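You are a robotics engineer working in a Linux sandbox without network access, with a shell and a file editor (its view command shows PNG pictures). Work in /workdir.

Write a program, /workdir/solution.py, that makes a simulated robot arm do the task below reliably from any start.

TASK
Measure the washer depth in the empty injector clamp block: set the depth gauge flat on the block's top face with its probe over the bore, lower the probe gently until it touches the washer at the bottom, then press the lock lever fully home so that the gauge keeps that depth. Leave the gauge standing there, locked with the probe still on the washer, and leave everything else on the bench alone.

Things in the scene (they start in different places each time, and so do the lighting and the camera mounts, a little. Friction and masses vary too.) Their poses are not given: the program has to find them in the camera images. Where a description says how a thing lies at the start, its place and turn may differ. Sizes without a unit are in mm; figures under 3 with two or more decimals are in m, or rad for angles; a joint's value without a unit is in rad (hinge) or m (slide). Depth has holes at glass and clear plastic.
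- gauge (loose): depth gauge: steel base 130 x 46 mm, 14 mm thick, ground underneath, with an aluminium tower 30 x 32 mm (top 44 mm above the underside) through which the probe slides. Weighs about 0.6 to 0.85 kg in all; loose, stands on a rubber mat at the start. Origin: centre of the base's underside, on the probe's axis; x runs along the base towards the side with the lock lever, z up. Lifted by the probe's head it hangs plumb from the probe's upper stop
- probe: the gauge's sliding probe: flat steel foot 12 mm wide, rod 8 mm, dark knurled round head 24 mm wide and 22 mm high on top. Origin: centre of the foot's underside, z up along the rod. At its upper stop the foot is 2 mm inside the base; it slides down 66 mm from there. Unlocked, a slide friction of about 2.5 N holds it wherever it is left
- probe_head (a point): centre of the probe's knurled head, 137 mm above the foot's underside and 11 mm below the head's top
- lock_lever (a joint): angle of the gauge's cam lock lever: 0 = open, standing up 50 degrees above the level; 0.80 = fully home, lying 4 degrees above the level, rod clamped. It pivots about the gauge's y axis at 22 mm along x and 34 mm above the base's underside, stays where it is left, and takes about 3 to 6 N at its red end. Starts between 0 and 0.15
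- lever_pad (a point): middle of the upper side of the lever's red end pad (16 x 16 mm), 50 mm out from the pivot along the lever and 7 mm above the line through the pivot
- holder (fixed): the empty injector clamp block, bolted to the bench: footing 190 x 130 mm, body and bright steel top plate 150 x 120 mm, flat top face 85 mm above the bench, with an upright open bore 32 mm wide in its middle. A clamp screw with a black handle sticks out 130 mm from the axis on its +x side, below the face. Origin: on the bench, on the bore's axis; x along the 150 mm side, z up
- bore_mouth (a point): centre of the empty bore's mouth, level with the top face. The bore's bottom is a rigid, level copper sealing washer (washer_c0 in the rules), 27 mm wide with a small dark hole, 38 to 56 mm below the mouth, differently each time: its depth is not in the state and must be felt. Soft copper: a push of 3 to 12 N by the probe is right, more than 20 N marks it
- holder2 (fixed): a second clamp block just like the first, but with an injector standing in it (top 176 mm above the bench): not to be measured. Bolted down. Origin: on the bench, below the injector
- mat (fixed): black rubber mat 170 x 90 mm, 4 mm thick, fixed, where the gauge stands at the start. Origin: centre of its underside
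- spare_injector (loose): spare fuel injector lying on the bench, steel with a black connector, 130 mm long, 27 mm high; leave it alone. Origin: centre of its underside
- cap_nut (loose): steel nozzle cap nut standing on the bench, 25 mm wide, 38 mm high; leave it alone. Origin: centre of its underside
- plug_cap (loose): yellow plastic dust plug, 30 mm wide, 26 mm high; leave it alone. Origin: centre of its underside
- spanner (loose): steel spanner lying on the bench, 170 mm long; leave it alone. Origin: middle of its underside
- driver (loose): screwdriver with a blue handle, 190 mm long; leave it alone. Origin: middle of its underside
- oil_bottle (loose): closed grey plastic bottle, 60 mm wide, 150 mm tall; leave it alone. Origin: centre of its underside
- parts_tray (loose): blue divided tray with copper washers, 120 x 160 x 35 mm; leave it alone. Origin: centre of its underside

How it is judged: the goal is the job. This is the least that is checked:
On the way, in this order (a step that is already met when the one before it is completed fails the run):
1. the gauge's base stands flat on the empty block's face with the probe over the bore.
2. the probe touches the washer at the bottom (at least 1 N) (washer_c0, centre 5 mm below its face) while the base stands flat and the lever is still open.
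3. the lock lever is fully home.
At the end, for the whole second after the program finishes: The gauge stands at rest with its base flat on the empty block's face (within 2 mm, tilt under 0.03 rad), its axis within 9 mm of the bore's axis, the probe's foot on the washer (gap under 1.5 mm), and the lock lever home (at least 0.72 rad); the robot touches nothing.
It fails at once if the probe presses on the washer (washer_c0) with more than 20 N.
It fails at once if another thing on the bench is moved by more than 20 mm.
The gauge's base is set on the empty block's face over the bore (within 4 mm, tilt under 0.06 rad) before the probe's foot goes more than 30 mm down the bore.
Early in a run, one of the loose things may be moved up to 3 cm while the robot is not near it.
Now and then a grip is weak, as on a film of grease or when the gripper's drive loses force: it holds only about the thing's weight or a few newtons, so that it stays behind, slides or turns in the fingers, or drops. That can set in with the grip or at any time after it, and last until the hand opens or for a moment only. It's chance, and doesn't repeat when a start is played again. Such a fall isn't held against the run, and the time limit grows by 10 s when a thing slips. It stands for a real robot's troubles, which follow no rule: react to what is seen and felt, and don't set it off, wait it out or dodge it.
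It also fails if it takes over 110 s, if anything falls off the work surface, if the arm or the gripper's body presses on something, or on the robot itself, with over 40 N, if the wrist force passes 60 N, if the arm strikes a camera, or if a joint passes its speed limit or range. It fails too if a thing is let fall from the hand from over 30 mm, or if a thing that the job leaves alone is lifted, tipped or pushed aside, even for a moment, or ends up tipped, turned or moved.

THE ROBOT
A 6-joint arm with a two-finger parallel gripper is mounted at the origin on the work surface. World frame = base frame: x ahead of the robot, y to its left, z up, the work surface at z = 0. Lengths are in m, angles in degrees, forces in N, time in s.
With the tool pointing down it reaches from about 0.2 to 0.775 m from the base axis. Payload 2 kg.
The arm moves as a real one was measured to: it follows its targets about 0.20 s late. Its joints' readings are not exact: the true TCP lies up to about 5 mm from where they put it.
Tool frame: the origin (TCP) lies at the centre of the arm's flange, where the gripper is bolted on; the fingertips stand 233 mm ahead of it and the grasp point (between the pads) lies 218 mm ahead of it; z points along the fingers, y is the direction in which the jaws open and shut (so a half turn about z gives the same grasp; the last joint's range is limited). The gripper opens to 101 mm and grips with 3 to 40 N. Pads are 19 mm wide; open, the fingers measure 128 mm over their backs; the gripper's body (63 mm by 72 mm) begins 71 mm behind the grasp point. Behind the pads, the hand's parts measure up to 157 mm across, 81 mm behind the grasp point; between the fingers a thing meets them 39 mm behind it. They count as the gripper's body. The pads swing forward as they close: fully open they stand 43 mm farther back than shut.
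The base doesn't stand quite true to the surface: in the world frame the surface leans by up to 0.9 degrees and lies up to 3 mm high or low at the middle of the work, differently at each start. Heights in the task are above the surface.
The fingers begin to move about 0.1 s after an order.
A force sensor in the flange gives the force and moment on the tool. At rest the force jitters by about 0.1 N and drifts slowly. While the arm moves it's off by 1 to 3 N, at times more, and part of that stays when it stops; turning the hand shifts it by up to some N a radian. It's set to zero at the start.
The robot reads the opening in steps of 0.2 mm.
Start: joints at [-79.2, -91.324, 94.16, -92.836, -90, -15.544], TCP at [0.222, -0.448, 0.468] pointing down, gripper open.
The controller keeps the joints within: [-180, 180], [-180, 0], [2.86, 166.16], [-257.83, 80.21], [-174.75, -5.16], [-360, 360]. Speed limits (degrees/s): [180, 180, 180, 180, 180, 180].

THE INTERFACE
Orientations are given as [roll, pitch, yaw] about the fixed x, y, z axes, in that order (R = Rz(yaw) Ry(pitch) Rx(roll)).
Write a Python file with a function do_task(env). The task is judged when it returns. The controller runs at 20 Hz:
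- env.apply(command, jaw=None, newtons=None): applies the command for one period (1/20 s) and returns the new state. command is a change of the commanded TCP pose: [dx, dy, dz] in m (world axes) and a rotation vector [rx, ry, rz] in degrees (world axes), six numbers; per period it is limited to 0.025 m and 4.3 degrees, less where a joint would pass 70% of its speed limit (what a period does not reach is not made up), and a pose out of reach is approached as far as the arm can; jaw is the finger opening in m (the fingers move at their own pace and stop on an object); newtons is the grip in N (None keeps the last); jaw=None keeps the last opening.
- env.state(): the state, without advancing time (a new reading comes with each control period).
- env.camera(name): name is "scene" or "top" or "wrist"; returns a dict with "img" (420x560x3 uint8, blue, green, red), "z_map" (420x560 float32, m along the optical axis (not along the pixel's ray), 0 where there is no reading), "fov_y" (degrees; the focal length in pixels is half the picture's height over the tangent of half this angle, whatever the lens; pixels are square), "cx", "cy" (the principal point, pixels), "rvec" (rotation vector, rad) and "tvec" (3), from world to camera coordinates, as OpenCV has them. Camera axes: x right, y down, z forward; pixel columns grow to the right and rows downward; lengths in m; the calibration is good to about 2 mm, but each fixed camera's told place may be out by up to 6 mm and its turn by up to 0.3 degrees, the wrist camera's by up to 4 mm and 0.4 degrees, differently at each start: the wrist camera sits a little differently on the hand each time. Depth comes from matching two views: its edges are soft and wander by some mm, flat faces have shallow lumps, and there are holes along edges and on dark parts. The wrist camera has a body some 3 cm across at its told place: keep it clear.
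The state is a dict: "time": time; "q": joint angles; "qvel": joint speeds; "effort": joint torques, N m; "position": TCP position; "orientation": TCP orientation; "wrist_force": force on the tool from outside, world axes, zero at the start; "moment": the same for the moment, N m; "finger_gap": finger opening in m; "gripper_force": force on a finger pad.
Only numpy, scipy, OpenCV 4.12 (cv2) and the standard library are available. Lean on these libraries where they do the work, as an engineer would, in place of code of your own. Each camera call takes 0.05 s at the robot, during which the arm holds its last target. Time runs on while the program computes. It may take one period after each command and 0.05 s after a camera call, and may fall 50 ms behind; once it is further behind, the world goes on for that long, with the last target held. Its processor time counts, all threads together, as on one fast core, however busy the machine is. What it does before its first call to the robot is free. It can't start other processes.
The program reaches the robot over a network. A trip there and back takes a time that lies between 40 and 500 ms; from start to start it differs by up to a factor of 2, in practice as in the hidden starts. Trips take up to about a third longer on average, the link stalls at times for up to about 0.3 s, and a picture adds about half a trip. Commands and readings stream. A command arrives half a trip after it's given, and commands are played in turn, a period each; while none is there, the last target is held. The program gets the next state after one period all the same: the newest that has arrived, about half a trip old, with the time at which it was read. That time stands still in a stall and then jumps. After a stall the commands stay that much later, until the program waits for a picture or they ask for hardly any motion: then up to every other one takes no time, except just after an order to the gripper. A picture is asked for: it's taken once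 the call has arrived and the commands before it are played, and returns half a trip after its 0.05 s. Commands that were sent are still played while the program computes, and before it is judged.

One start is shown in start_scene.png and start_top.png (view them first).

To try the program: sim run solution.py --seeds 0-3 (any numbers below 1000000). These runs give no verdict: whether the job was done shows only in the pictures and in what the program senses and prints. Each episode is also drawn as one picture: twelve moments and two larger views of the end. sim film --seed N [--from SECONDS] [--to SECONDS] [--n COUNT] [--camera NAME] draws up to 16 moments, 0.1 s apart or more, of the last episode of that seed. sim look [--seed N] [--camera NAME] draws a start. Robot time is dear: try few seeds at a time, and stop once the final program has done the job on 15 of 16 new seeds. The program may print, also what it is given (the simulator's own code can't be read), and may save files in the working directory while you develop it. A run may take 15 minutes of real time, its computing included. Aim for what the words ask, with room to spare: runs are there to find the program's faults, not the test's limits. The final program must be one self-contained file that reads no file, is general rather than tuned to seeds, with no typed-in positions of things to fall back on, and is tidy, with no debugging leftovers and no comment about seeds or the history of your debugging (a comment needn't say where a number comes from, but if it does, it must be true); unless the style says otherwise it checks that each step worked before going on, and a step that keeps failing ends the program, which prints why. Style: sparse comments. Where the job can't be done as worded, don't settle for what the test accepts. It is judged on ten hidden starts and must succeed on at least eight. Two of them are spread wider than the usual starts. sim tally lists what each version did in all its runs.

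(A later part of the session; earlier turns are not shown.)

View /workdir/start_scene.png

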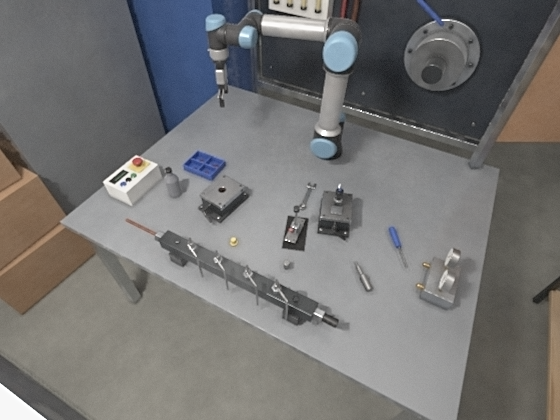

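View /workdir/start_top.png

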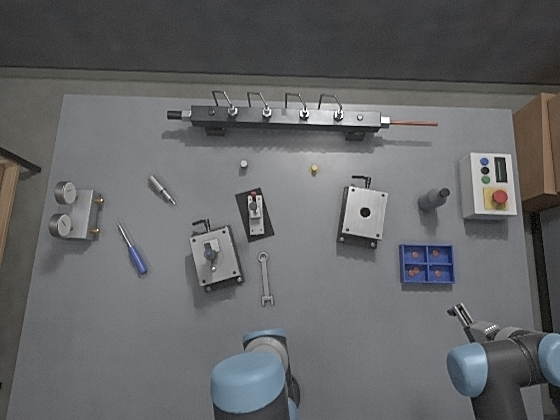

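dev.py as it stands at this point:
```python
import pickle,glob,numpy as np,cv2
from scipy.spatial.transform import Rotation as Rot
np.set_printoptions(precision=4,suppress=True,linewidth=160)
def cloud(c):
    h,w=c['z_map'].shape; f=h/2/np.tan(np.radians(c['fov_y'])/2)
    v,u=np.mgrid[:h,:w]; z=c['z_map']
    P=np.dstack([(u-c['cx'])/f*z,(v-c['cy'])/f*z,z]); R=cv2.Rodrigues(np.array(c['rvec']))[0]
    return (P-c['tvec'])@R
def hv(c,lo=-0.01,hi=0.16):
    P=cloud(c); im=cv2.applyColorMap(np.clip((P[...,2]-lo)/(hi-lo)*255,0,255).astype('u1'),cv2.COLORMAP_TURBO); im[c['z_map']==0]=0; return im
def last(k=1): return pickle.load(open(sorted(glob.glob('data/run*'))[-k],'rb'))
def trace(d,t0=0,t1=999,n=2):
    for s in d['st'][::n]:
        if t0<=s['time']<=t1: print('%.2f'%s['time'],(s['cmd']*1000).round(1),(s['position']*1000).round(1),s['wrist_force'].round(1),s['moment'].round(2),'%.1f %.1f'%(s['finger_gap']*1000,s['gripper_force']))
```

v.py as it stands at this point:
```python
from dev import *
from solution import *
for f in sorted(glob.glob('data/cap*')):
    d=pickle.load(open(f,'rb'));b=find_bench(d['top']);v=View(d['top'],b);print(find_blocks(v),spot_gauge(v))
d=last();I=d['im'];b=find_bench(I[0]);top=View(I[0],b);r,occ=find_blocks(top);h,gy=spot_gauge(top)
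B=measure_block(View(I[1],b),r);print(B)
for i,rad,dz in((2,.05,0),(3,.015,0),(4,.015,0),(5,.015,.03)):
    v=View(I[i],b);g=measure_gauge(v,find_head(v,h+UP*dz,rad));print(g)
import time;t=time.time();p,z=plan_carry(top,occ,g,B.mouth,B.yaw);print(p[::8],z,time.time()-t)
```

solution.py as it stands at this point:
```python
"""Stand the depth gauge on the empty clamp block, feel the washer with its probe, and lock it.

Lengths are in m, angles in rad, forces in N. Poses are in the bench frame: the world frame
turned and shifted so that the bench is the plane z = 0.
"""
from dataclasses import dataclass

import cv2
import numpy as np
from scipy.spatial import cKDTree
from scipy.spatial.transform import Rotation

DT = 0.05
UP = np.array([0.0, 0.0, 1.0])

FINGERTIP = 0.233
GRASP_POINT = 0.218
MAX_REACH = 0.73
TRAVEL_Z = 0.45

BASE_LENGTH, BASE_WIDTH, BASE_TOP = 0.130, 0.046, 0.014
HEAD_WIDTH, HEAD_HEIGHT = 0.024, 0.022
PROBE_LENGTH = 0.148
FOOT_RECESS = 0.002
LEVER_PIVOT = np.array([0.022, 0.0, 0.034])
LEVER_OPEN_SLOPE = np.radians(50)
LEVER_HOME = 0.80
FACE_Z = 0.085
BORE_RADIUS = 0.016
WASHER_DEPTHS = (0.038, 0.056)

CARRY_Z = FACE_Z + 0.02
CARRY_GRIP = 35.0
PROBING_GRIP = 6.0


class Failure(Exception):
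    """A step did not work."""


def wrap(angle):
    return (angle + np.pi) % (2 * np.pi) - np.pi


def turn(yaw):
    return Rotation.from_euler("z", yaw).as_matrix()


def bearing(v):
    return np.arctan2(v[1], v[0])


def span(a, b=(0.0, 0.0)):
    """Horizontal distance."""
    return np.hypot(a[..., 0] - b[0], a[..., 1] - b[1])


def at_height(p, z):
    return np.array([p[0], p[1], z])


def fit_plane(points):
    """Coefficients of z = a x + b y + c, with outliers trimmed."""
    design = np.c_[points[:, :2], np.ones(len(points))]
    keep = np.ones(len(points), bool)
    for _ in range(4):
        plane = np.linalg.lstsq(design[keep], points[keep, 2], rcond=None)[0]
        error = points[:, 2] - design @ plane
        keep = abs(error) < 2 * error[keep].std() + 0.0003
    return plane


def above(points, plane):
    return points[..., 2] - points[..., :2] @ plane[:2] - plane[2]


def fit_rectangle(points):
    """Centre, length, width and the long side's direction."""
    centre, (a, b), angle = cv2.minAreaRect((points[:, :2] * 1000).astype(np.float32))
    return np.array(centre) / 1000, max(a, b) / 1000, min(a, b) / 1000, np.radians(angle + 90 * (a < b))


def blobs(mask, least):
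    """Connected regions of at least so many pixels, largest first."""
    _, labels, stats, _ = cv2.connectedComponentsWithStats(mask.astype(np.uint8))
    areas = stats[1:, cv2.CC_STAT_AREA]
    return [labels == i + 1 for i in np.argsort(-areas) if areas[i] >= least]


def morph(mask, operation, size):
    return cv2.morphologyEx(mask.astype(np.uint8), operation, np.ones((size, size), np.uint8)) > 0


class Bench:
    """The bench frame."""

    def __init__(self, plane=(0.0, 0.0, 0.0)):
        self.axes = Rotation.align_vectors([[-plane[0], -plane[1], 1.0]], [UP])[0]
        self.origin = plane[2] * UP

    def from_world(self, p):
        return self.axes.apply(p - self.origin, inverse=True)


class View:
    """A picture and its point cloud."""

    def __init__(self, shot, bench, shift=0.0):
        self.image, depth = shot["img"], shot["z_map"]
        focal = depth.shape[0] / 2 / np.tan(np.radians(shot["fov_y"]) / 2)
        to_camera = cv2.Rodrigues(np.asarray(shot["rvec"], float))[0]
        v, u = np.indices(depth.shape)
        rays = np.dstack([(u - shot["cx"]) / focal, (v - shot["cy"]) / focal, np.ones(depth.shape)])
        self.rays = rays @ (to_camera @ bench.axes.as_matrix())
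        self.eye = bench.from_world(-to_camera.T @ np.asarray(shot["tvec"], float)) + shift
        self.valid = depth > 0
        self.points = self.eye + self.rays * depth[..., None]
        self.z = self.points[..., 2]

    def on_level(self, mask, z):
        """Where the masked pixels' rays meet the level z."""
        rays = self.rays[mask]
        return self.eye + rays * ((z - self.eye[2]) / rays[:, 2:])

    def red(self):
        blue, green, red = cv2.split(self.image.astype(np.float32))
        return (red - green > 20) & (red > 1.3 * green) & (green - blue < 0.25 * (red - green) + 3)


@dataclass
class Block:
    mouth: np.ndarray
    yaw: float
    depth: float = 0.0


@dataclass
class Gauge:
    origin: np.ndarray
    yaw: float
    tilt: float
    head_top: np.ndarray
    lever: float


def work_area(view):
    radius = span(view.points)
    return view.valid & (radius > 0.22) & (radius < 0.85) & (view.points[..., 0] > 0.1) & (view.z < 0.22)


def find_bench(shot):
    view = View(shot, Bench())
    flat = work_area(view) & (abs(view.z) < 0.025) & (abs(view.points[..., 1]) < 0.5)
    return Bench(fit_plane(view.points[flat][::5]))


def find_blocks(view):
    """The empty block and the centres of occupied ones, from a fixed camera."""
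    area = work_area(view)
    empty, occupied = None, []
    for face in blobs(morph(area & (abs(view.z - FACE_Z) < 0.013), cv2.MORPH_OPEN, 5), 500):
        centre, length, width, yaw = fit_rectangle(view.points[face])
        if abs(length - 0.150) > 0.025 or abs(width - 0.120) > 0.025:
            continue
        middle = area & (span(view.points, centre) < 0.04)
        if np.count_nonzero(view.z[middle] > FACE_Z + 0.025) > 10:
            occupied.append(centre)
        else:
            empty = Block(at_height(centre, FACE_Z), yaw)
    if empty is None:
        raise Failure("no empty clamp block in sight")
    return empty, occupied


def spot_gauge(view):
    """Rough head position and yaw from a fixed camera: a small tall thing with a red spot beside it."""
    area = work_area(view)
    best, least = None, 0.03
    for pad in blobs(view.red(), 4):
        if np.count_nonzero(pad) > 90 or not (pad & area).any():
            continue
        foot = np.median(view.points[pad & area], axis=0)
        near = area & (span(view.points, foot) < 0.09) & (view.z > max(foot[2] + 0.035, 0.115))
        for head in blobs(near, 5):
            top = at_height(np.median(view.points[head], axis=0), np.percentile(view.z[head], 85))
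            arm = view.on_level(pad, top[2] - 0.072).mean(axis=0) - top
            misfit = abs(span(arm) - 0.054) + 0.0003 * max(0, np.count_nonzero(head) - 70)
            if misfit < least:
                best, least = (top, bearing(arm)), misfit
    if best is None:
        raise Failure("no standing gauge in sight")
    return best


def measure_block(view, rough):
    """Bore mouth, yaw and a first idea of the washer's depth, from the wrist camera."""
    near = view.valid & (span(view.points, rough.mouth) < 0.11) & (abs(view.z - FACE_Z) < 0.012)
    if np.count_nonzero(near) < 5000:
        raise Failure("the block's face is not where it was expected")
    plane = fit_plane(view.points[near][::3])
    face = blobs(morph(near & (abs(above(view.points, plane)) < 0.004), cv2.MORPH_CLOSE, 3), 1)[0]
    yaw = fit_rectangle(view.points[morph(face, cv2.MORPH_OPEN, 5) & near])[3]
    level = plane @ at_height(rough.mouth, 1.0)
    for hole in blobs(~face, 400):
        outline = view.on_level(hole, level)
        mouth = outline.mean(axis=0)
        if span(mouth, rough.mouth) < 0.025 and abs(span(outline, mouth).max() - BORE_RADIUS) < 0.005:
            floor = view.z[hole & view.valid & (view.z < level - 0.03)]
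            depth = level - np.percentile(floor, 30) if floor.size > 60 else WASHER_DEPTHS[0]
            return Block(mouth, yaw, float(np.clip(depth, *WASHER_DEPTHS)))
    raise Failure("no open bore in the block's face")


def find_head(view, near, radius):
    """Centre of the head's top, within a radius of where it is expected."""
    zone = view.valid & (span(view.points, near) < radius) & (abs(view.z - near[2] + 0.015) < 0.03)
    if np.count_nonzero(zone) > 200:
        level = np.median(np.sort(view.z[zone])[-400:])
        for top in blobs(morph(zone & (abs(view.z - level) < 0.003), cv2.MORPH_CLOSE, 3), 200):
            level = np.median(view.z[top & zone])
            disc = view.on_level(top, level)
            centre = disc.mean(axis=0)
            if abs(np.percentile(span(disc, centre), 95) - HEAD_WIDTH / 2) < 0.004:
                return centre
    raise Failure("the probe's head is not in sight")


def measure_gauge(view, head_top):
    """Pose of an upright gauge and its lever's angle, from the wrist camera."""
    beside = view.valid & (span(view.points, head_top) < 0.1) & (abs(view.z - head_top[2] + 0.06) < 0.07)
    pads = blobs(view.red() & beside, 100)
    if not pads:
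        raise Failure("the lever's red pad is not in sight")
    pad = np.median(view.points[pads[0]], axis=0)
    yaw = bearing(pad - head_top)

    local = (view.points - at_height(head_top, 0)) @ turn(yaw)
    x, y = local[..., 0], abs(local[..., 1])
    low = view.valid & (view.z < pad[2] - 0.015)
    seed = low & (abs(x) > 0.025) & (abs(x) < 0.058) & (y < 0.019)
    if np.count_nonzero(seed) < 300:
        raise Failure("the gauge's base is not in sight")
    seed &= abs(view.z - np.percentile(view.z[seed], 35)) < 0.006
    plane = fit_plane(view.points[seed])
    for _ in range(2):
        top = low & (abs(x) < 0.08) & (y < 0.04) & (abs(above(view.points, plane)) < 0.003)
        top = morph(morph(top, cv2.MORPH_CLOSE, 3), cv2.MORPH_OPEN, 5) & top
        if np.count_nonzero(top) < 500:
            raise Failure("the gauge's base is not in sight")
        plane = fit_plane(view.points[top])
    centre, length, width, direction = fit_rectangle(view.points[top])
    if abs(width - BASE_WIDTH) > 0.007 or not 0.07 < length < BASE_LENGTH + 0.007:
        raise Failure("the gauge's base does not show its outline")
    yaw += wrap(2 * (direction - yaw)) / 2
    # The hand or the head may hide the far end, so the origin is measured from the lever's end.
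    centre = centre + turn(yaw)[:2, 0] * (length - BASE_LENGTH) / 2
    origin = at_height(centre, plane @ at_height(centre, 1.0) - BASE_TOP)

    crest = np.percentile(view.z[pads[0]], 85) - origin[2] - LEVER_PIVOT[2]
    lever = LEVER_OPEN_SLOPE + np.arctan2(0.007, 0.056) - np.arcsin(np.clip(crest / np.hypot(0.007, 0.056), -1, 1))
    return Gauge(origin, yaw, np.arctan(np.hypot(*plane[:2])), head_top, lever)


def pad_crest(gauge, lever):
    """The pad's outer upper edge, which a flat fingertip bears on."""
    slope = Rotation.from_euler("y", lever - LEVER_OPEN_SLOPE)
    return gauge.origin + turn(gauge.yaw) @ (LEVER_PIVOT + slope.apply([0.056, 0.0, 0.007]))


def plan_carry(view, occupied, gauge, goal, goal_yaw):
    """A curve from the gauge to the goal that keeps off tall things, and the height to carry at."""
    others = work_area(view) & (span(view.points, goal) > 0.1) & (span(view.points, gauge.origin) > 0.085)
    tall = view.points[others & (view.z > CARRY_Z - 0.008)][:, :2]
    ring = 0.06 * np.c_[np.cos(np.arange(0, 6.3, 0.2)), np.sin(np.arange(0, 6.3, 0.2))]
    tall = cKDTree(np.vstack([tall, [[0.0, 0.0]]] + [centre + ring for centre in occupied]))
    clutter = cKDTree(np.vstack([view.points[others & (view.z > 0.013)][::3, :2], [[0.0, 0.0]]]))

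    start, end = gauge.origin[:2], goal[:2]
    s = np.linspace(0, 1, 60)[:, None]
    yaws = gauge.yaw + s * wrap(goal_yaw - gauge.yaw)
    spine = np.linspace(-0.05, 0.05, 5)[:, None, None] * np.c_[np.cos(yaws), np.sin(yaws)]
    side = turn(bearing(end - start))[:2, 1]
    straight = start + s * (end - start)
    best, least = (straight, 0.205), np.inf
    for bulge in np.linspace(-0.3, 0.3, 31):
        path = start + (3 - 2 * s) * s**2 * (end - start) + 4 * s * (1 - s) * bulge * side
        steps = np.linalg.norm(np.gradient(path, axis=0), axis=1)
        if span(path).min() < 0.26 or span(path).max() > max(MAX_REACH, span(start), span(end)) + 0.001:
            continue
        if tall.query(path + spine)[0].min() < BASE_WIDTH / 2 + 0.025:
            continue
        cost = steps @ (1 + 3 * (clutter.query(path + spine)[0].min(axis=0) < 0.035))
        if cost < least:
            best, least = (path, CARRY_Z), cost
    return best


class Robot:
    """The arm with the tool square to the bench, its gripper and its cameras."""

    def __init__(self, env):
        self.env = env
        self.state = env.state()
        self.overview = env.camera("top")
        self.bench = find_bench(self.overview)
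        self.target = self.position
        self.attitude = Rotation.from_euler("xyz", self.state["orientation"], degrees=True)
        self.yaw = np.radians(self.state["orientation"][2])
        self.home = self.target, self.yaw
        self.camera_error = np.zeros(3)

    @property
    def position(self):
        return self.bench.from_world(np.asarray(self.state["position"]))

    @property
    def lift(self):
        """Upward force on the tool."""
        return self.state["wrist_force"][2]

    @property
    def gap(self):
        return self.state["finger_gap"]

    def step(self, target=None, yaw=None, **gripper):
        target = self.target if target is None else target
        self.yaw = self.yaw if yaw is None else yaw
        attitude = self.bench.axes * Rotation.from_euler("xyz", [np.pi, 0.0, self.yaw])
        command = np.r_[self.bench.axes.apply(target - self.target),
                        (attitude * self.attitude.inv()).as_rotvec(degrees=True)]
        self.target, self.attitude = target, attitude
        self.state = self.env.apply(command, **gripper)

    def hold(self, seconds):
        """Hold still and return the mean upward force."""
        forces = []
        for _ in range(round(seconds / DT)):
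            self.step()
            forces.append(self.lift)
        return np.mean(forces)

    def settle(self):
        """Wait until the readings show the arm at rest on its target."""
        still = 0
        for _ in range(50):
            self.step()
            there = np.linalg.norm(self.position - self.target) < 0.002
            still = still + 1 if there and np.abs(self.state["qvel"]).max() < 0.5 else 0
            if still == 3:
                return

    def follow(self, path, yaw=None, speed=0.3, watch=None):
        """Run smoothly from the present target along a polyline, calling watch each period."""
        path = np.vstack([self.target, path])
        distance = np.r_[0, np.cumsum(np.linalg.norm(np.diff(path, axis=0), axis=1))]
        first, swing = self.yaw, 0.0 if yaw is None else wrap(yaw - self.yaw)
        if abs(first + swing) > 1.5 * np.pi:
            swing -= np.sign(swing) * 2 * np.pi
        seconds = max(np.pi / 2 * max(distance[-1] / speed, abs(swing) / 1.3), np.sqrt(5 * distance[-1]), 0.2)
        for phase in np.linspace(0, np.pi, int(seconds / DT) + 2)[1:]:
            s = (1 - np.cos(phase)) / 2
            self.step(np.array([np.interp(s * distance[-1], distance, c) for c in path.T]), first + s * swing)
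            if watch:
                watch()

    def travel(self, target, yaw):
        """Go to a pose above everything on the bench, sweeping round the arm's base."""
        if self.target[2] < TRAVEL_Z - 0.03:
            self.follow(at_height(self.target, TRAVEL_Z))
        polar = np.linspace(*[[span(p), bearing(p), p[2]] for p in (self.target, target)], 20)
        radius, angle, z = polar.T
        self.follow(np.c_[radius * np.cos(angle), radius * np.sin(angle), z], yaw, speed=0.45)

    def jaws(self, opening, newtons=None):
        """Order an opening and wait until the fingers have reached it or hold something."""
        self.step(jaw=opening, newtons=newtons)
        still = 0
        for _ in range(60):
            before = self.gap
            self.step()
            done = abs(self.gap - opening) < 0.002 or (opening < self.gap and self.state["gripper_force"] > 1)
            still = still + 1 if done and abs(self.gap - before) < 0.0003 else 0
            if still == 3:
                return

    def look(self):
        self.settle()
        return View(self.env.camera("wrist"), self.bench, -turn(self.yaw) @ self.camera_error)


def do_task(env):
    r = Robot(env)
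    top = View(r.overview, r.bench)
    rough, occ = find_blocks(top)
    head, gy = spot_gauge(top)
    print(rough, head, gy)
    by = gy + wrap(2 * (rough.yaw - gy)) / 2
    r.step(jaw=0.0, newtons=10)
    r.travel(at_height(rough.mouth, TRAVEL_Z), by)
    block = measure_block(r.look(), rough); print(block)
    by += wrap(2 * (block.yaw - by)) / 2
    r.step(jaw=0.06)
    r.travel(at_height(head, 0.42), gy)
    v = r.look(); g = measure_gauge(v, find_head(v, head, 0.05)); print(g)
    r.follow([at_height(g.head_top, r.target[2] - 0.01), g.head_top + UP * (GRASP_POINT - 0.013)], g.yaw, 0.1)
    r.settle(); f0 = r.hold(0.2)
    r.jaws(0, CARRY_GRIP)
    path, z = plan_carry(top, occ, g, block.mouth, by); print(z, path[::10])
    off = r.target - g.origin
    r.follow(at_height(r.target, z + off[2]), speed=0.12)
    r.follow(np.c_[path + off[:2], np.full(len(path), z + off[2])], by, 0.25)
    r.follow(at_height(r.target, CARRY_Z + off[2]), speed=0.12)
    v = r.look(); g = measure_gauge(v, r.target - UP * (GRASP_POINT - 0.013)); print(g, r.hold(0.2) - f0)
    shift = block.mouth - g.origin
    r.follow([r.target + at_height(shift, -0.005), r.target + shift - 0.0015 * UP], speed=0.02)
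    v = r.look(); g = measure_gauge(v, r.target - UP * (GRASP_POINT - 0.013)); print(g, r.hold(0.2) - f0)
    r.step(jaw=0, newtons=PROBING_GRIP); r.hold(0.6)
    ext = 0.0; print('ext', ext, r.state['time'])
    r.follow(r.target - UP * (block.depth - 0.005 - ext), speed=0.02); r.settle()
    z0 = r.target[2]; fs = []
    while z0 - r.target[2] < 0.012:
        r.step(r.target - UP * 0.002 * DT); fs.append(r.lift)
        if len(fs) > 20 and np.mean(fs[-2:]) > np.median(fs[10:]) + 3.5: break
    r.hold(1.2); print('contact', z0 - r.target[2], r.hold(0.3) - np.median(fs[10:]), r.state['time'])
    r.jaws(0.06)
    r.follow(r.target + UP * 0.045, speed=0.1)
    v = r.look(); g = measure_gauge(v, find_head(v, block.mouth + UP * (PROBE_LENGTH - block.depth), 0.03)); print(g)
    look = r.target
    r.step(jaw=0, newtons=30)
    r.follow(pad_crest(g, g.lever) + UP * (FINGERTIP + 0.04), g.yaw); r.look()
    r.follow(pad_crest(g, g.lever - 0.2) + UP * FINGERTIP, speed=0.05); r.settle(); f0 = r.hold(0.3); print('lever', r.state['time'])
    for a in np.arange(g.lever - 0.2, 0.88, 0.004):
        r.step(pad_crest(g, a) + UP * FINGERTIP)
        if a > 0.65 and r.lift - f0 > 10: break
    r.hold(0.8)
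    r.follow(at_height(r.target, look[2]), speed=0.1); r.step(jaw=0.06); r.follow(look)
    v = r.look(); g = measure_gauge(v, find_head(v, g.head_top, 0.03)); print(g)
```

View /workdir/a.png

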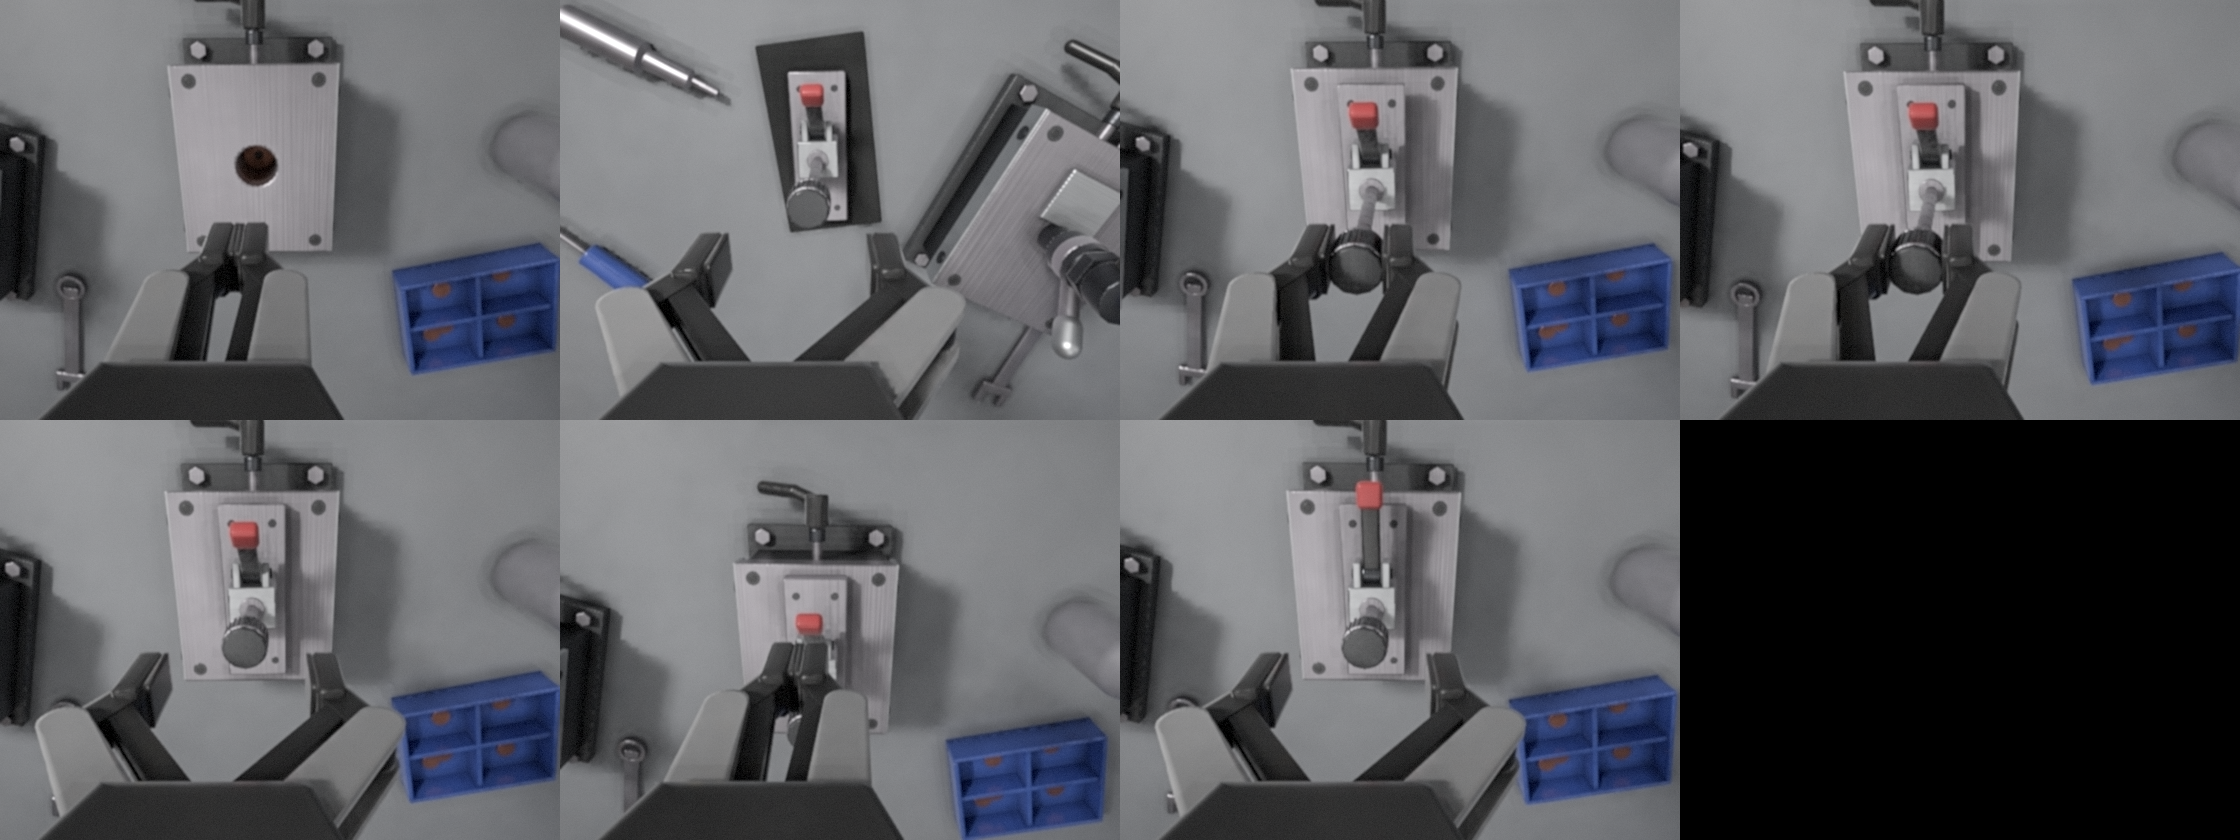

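```bash
cd /workdir; cat > v.py <<'E'
from dev import *
d=last();I=[c for c in d['im'] if c['name']=='wrist']
out=[]
for c in (I[0],I[5]):
    Rt=Rot.from_euler('xyz',c['s']['orientation'],degrees=True).as_matrix()
    T=(cloud(c)-c['s']['position'])@Rt*1000
    k=(c['z_map']>0)&(T[...,2]<245)&(T[...,2]>170)&(abs(T[...,1])<35)
    Q=T[k];a=np.zeros((750,1100,3),'u1')
    cm=cv2.applyColorMap(np.clip((Q[:,0]+10)/30*255,0,255).astype('u1')[:,None],cv2.COLORMAP_TURBO)[:,0]
    for q,m in zip(Q,cm):
        cv2.circle(a,(int(350+q[1]*10),int((q[2]-170)*10)),2,m.tolist(),-1)
        if abs(q[1])<11: cv2.circle(a,(int(900+q[0]*10),int((q[2]-170)*10)),1,m.tolist(),-1)
    cv2.line(a,(0,630),(1100,630),(255,255,255));cv2.line(a,(350,0),(350,750),(255,255,255));cv2.line(a,(900,0),(900,750),(255,255,255))
    out.append(np.hstack([a,cv2.resize(c['img'][200:300,190:290],(750,750),interpolation=cv2.INTER_CUBIC)*2]))
cv2.imwrite('a.png',np.vstack(out))
E
python3 v.py
```

View /workdir/a.png

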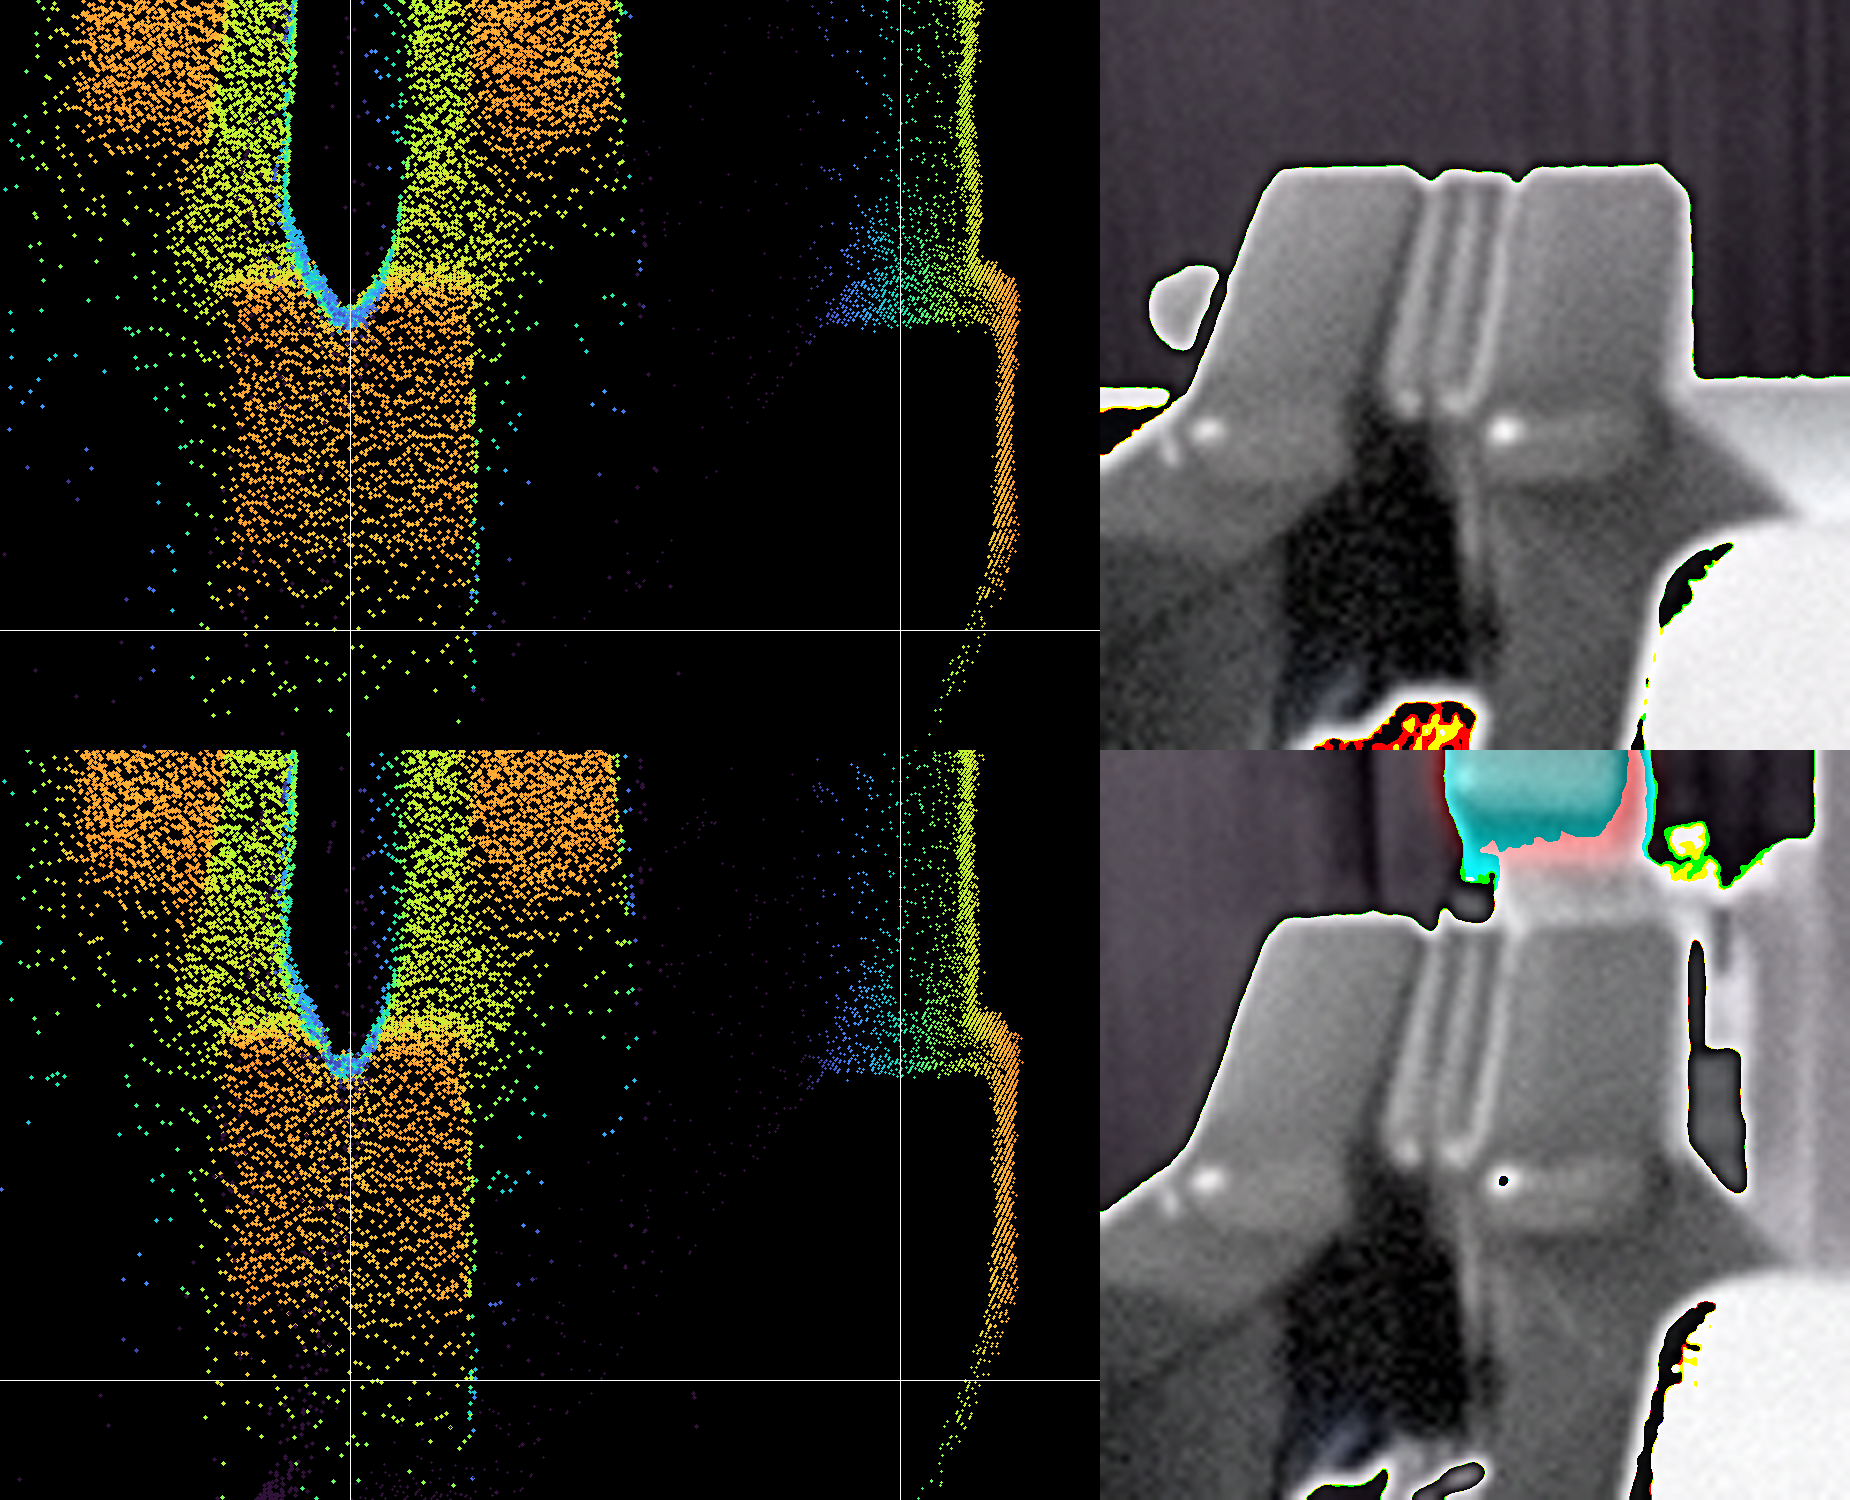

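```bash
cd /workdir; python3 - <<'E'
s=open('solution.py').read()
s=s[:s.index('    def look(self):')]
s+='''    def creep(self, direction, distance, lead, rise):
        """Advance until the upward force rises; return its level before that, or None without contact.

        The target stays within about `lead` of the last reading, which bounds the push on a hard
        stop however late the readings are.
        """
        self.settle()
        start, slack = self.target, (self.target - self.position) @ direction
        forces = []
        for _ in range(400):
            ahead = (self.target - self.position) @ direction - slack
            at_end = (self.target - start) @ direction > distance
            if at_end and ahead < lead / 4:
                break
            speed = 0.0 if at_end else 3 * lead if ahead < lead else 0.00015
            self.step(self.target + direction * speed * DT)
            forces.append(self.lift)
            if len(forces) > 8:
                level = np.median(forces[max(0, len(forces) - 50):max(6, len(forces) - 12)])
                if min(forces[-2:]) > level + rise:
                    return level
        return None

    def look(self):
        self.settle()
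        return View(self.env.camera("wrist"), self.bench, -turn(self.yaw) @ self.camera_error)

    def calibrate(self, view):
        """Take the wrist camera's mounting error from where it sees the shut fingertips."""
        x, y, z = ((view.points - self.position) @ turn(self.yaw)).transpose(2, 0, 1)
        tips = view.valid & (abs(x - 0.01) < 0.009) & (abs(y) < 0.022) & (abs(z + 0.21) < 0.025)
        middle = tips & (abs(z + 0.214) < 0.006)
        if np.count_nonzero(middle) < 80:
            raise Failure("the wrist camera does not see the fingertips")
        front = np.median(x[middle])
        face = blobs(morph(tips & (abs(x - front) < 0.0016), cv2.MORPH_CLOSE, 3), 1)[0] & tips
        seen = np.array([front, np.percentile(y[face & middle], [5, 95]).mean(), np.percentile(z[face], 96)])
        self.camera_error += np.clip(seen - FINGER_LEDGE, -0.006, 0.006)
        print("cal", seen * 1000)


class Job:
    """The steps of the measurement; each looks again before it acts, so that it can be repeated."""

    def __init__(self, env):
        self.robot = Robot(env)
        self.overview = View(self.robot.overview, self.robot.bench)
        self.block = self.occupied = self.gauge = None
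        self.felt_depth = None

    def run(self):
        self.attempt(self.find_block, 3)
        self.attempt(self.stand_gauge, 5)
        self.attempt(self.lower_probe, 4)
        self.attempt(self.lock, 3)
        print(f"locked at a washer depth of {self.probe_depth() * 1000:.1f} mm")

    def attempt(self, step, tries):
        for _ in range(tries):
            try:
                return step()
            except Failure as trouble:
                print(f"{self.robot.state['time']:.1f} s, {step.__name__}: {trouble}")
                self.gauge = None
        raise Failure(f"{step.__name__} failed {tries} times")

    def survey(self):
        """Take a new picture from above, with the arm out of the way."""
        robot = self.robot
        robot.travel(robot.home, robot.yaw)
        robot.settle()
        self.overview = View(robot.env.camera("top"), robot.bench)

    def aligned(self, yaw):
        """The yaw nearest to this one that lays the gauge along the block with its lever in reach."""
        yaw += wrap(2 * (self.block.yaw - yaw)) / 2
        return yaw if span(self.block.mouth + 0.08 * turn(yaw)[:, 0]) < MAX_REACH + 0.02 else yaw + np.pi

    def probe_depth(self):
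        return PROBE_LENGTH - (self.gauge.head_top[2] - self.block.mouth[2])

    def misplacement(self):
        """What is wrong with the way the gauge stands on the block, if anything."""
        offset = self.gauge.origin - self.block.mouth
        if span(offset) > BORE_RADIUS / 2 - 0.002:
            return f"the gauge is {span(offset) * 1000:.0f} mm off the bore"
        if abs(offset[2]) > 0.003 or self.gauge.tilt > 0.04:
            return "the gauge does not stand flat on the block"
        return None

    def find_block(self):
        robot = self.robot
        robot.step(jaw=0.0, newtons=10)
        try:
            self.block, self.occupied = find_blocks(self.overview)
            self.last_seen = spot_gauge(self.overview)
        except Failure:
            self.survey()
            raise
        yaw = self.aligned(self.last_seen[1])
        robot.travel(at_height(self.block.mouth - 0.025 * turn(yaw)[:, 0], TRAVEL_Z), yaw)
        robot.calibrate(robot.look())
        self.block = measure_block(robot.look(), self.block)
        print(self.block)

    def see_gauge(self, head_top, radius=0.05):
        view = self.robot.look()
        self.gauge = measure_gauge(view, find_head(view, head_top, radius))
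        self.last_seen = self.gauge.head_top, self.gauge.yaw
        print(round(self.robot.state["time"], 1), self.gauge)

    def visit_gauge(self):
        """Look at the gauge from above its last known place."""
        robot = self.robot
        head_top, yaw = self.last_seen
        target = head_top + UP * (FINGERTIP + 0.035)
        robot.step(jaw=OPEN)
        robot.follow(at_height(robot.target, max(robot.target[2], target[2])))
        if span(target, robot.target) > 0.1:
            robot.travel(at_height(target, max(target[2], TRAVEL_Z - 0.03)), yaw)
        robot.follow(target, yaw)
        self.see_gauge(head_top)

    def find_gauge(self):
        if self.gauge is None:
            self.robot.jaws(OPEN)
            try:
                self.visit_gauge()
            except Failure as trouble:
                print(f"searching the bench: {trouble}")
                self.survey()
                self.last_seen = spot_gauge(self.overview)
                self.visit_gauge()

    def grasp_head(self, newtons):
        """Grip the probe's head and return the upward force read with the hand still empty."""
        robot = self.robot
        grasp = self.gauge.head_top + UP * HEAD_AHEAD
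        robot.follow([at_height(grasp, (robot.target[2] + grasp[2]) / 2), grasp], self.gauge.yaw, speed=0.12)
        robot.settle()
        empty = robot.hold(0.2)
        robot.jaws(0.0, newtons)
        self.check_grip()
        return empty

    def check_grip(self):
        if not HEAD_WIDTH - 0.006 < self.robot.gap < HEAD_WIDTH + 0.005:
            self.last_seen = self.robot.position - UP * HEAD_AHEAD, self.robot.yaw
            raise Failure("the probe's head is not between the pads")

    def stand_gauge(self):
        """Bring the gauge onto the block, unless it already stands there."""
        self.find_gauge()
        if self.misplacement():
            self.set_down(self.carry())
            if self.misplacement():
                raise Failure(self.misplacement())

    def carry(self):
        """Lift the gauge by its head and take it over the bore; return the empty hand's force reading."""
        robot, gauge = self.robot, self.gauge
        goal_yaw = self.aligned(gauge.yaw)
        path, height = plan_carry(self.overview, self.occupied, gauge, self.block.mouth, goal_yaw)
        empty = self.grasp_head(CARRY_GRIP)
        # Lifting first draws the probe to its upper stop.
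        hang = PROBE_LENGTH + FOOT_RECESS + HEAD_AHEAD
        robot.follow(at_height(robot.target, gauge.origin[2] + hang + 0.012), speed=0.06)
        robot.settle()
        self.check_grip()
        if empty - robot.hold(0.15) < 4:
            raise Failure("the gauge stayed behind")

        robot.follow(at_height(robot.target, max(height + hang, robot.target[2])), speed=0.2, watch=self.check_grip)
        path = path + robot.target[:2] - path[0]
        robot.follow(np.c_[path, np.full(len(path), robot.target[2])], goal_yaw, watch=self.check_grip)
        robot.follow(at_height(robot.target, CARRY_Z + hang), speed=0.2, watch=self.check_grip)
        return empty

    def set_down(self, empty):
        """Centre the hanging gauge on the bore by sight, lower it until the block bears it, and let go."""
        robot = self.robot
        view = robot.look()
        self.check_grip()
        try:
            held = measure_gauge(view, robot.target - UP * HEAD_AHEAD)
            shift = self.block.mouth - held.origin
            print("held", held, robot.lift - empty)
        except Failure:
            shift = np.zeros(3)
        robot.follow([robot.target + at_height(shift, shift[2] / 4), robot.target + shift - 0.001 * UP], speed=0.03)
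        robot.settle()
        for _ in range(15):
            if robot.hold(0.15) > empty - 2:
                break
            robot.follow(robot.target - 0.002 * UP)
            robot.settle()
        self.release()

    def release(self):
        robot = self.robot
        self.last_seen = robot.target - UP * HEAD_AHEAD, robot.yaw
        robot.jaws(OPEN)
        try:
            self.see_gauge(self.last_seen[0], radius=0.022)
        except Failure:
            self.visit_gauge()

    def lower_probe(self):
        """Slide the probe down to just short of the washer, then feel for it."""
        robot = self.robot
        self.stand_gauge()
        if self.gauge.lever > 0.45:
            raise Failure("the lever is no longer open")
        now = self.probe_depth()
        shallowest, deepest = self.block.depths
        if now > shallowest + 0.001:
            shallowest, deepest = now - 0.002, WASHER_DEPTHS[1] + 0.002
        empty = self.grasp_head(PROBING_GRIP)
        level_with_face = robot.target + UP * now

        def watch():
            self.check_grip()
            if robot.lift > empty + 8:
                raise Failure("the probe met something early")

        try:
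            # Coming from above, the slide friction is steady by the time the creep starts.
            if now > shallowest - 0.002:
                robot.follow(level_with_face - UP * (shallowest - 0.002), speed=0.02)
            robot.follow(level_with_face - UP * shallowest, speed=0.025, watch=watch)
            sliding = robot.creep(-UP, deepest - shallowest, lead=0.0004, rise=1.5)
            if sliding is None:
                raise Failure("the washer was not felt")
            robot.hold(0.6)
            for _ in range(5):
                push = robot.hold(0.25) - sliding
                if push > 3.5:
                    break
                robot.step(robot.target - 0.00015 * UP)
                robot.hold(0.7)
            if push < 3:
                raise Failure("the head slides in the fingers")
        except Failure:
            self.last_seen = robot.target - UP * HEAD_AHEAD, robot.yaw
            raise
        print(f"washer touched with {push:.1f} N", sliding - empty, (level_with_face - robot.position)[2])
        self.release()
        self.felt_depth = self.probe_depth()
        if self.misplacement() or self.felt_depth < WASHER_DEPTHS[0] - 0.003:
            raise Failure(self.misplacement() or "the probe stopped above the washer")

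    def lock(self):
        """Press the lever home along its arc with the shut fingertips, and check the result."""
        robot = self.robot
        self.find_gauge()
        gauge = self.gauge
        clear = gauge.head_top[2] + FINGERTIP + 0.02

        def over(lever):
            return pad_crest(gauge, lever) + UP * FINGERTIP

        first = min(gauge.lever, LEVER_HOME - 0.1) - 0.15
        robot.follow(at_height(robot.target, max(clear, robot.target[2])), speed=0.15)
        robot.follow(at_height(over(first), robot.target[2]), gauge.yaw)
        robot.jaws(0.0, 30)
        robot.follow(over(first), speed=0.1)
        robot.follow([over(a) for a in np.linspace(first, LEVER_HOME - 0.08, 20)], speed=0.025)
        way = over(LEVER_HOME + 0.1) - robot.target
        level = robot.creep(way / np.linalg.norm(way), np.linalg.norm(way), lead=0.0007, rise=3.5)
        print("home", level, robot.position - over(LEVER_HOME))
        robot.hold(0.3)
        robot.follow(at_height(robot.target, clear), speed=0.15)
        self.visit_gauge()
        if self.gauge.lever < LEVER_HOME - 0.05:
            raise Failure("the lever is not home")
        if self.misplacement() or abs(self.probe_depth() - self.felt_depth) > 0.002:
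            raise Failure(self.misplacement() or "the probe has left the washer")


def do_task(env):
    try:
        Job(env).run()
    except Failure as trouble:
        print(f"giving up: {trouble}")
'''
s=s.replace('''GRASP_POINT = 0.218
''','''HEAD_AHEAD = 0.205  # flange to the top of the gripped head
FINGER_LEDGE = np.array([0.010, 0.0, -0.199])  # upper edge of the shut fingertips' camera side
OPEN = 0.06
''')
s=s.replace("HEAD_WIDTH, HEAD_HEIGHT = 0.024, 0.022","HEAD_WIDTH = 0.024")
s=s.replace("    depth: float = 0.0\n","    depths: tuple = (WASHER_DEPTHS[0] - 0.002, WASHER_DEPTHS[1] + 0.002)\n")
s=s.replace('''            depth = level - np.percentile(floor, 30) if floor.size > 60 else WASHER_DEPTHS[0]
            return Block(mouth, yaw, float(np.clip(depth, *WASHER_DEPTHS)))
''','''            if floor.size < 100:
                return Block(mouth, yaw)
            depth = np.clip(level - np.percentile(floor, 30), *WASHER_DEPTHS)
            return Block(mouth, yaw, (depth - 0.003, depth + 0.003))
''')
s=s.replace("self.home = self.target, self.yaw","self.home = self.target")
s=s.replace("self.block = self.occupied = self.gauge = None\n        self.felt_depth = None","self.block = self.occupied = self.gauge = self.last_seen = self.felt_depth = None")
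open('solution.py','w').write(s)
E
sed -i '2i np.set_printoptions(precision=4,suppress=True,legacy="1.25")' hook.py
cat > go.sh <<'E'
cat solution.py hook.py > t.py; sim run t.py --seeds $1 | sed -E 's/([0-9]\.[0-9]{4})[0-9]+/\1/g; s/array//g'
E
sh go.sh 0-2
```

```text
seed 0: ran (50.33 s, 0.1 s of it while the program computed)
  peaks (forces smoothed over 0.04 s; joint_speed as a share of its limit): {'wrist_N': 9.19, 'joint_speed': 0.28}
  printed:
    cal [   8.3521   -0.6335 -198.0926]
    Block(mouth=([ 0.4811, -0.0424,  0.0855]), yaw=0.0025, depths=(0.0367, 0.0427))
    8.2 Gauge(origin=([ 0.4679, -0.21  ,  0.0046]), yaw=0.2580, tilt=0.0048, head_top=([ 0.4719, -0.2088,  0.154 ]), lever=0.1362)
    held Gauge(origin=([ 0.4812, -0.0408,  0.1045]), yaw=-0.0153, tilt=0.0121, head_top=([ 0.4851, -0.0411,  0.255 ]), lever=0.1389) -7.6212
    19.8 Gauge(origin=([ 0.4825, -0.0428,  0.0855]), yaw=-0.0013, tilt=0.0037, head_top=([ 0.4856, -0.0429,  0.2346]), lever=0.1349)
    washer touched with 7.4 N 1.6095 0.0400
    31.8 Gauge(origin=([ 0.4831, -0.0426,  0.0853]), yaw=-0.0202, tilt=0.0035, head_top=([ 0.4855, -0.0429,  0.1933]), lever=0.1238)
    home 2.5631 [ 0.      0.     -0.0013]
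    48.1 Gauge(origin=([ 0.4824, -0.0432,  0.0856]), yaw=-0.0052, tilt=0.0039, head_top=([ 0.485 , -0.0428,  0.1934]), lever=0.8093)
    locked at a washer depth of 40.1 mm
    data/run_17992144980.pkl
seed 1: ran (50.63 s, 0.16 s of it while the program computed)
  peaks (forces smoothed over 0.04 s; joint_speed as a share of its limit): {'wrist_N': 11.46, 'joint_speed': 0.54}
  printed:
    cal [   9.209     2.2307 -197.6877]
    Block(mouth=([ 0.3677, -0.2164,  0.0875]), yaw=0.2036, depths=(0.0444, 0.0504))
    8.8 Gauge(origin=([0.4546, 0.1562, 0.0053]), yaw=-3.0515, tilt=0.0097, head_top=([0.45  , 0.1582, 0.1539]), lever=0.1635)
    held Gauge(origin=([ 0.3664, -0.2154,  0.1049]), yaw=-2.9375, tilt=0.0091, head_top=([ 0.3631, -0.2144,  0.255 ]), lever=0.1585) -8.0520
    20.7 Gauge(origin=([ 0.3677, -0.217 ,  0.0874]), yaw=-2.9567, tilt=0.0077, head_top=([ 0.3639, -0.2156,  0.2358]), lever=0.1453)
    washer touched with 7.7 N 1.1512 0.0492
    33.9 Gauge(origin=([ 0.3664, -0.2169,  0.087 ]), yaw=-2.9446, tilt=0.0074, head_top=([ 0.3638, -0.216 ,  0.1861]), lever=0.1424)
    home 2.8650 [-0.0001 -0.     -0.0014]
    48.6 Gauge(origin=([ 0.3669, -0.2172,  0.0876]), yaw=-2.9479, tilt=0.0058, head_top=([ 0.3646, -0.2162,  0.1868]), lever=0.8134)
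    locked at a washer depth of 48.7 mm
    data/run_17992144996.pkl
seed 2: ran (47.58 s, 0.11 s of it while the program computed)
  peaks (forces smoothed over 0.04 s; joint_speed as a share of its limit): {'wrist_N': 8.69, 'joint_speed': 0.27}
  printed:
    cal [   6.9356   -0.677  -200.3501]
    Block(mouth=([0.5475, 0.1991, 0.0801]), yaw=3.1169, depths=(0.0481, 0.0541))
    8.6 Gauge(origin=([ 0.6465, -0.0424, -0.0009]), yaw=0.1546, tilt=0.0060, head_top=([ 0.6488, -0.0401,  0.1487]), lever=0.1776)
    held Gauge(origin=([0.547 , 0.2005, 0.1041]), yaw=-0.0405, tilt=0.0157, head_top=([0.5498, 0.2014, 0.255 ]), lever=0.1785) -6.9715
    20.0 Gauge(origin=([0.5489, 0.1994, 0.0802]), yaw=-0.0412, tilt=0.0143, head_top=([0.5506, 0.2002, 0.2299]), lever=0.1621)
    washer touched with 5.1 N 1.7237 0.0511
    31.8 Gauge(origin=([0.5488, 0.2004, 0.0802]), yaw=-0.0606, tilt=0.0073, head_top=([0.5506, 0.2002, 0.1769]), lever=0.1589)
    home 2.2449 [-0.     0.    -0.001]
    45.5 Gauge(origin=([0.5495, 0.1995, 0.0801]), yaw=-0.0388, tilt=0.0121, head_top=([0.551 , 0.1999, 0.1767]), lever=0.8022)
    locked at a washer depth of 51.4 mm
    data/run_17992144934.pkl
seed 0 drawn, picture: /workdir/pics/film_9_0.png
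seed 1 drawn, picture: /workdir/pics/film_9_1.png
seed 2 drawn, picture: /workdir/pics/film_9_2.png
3 run
```

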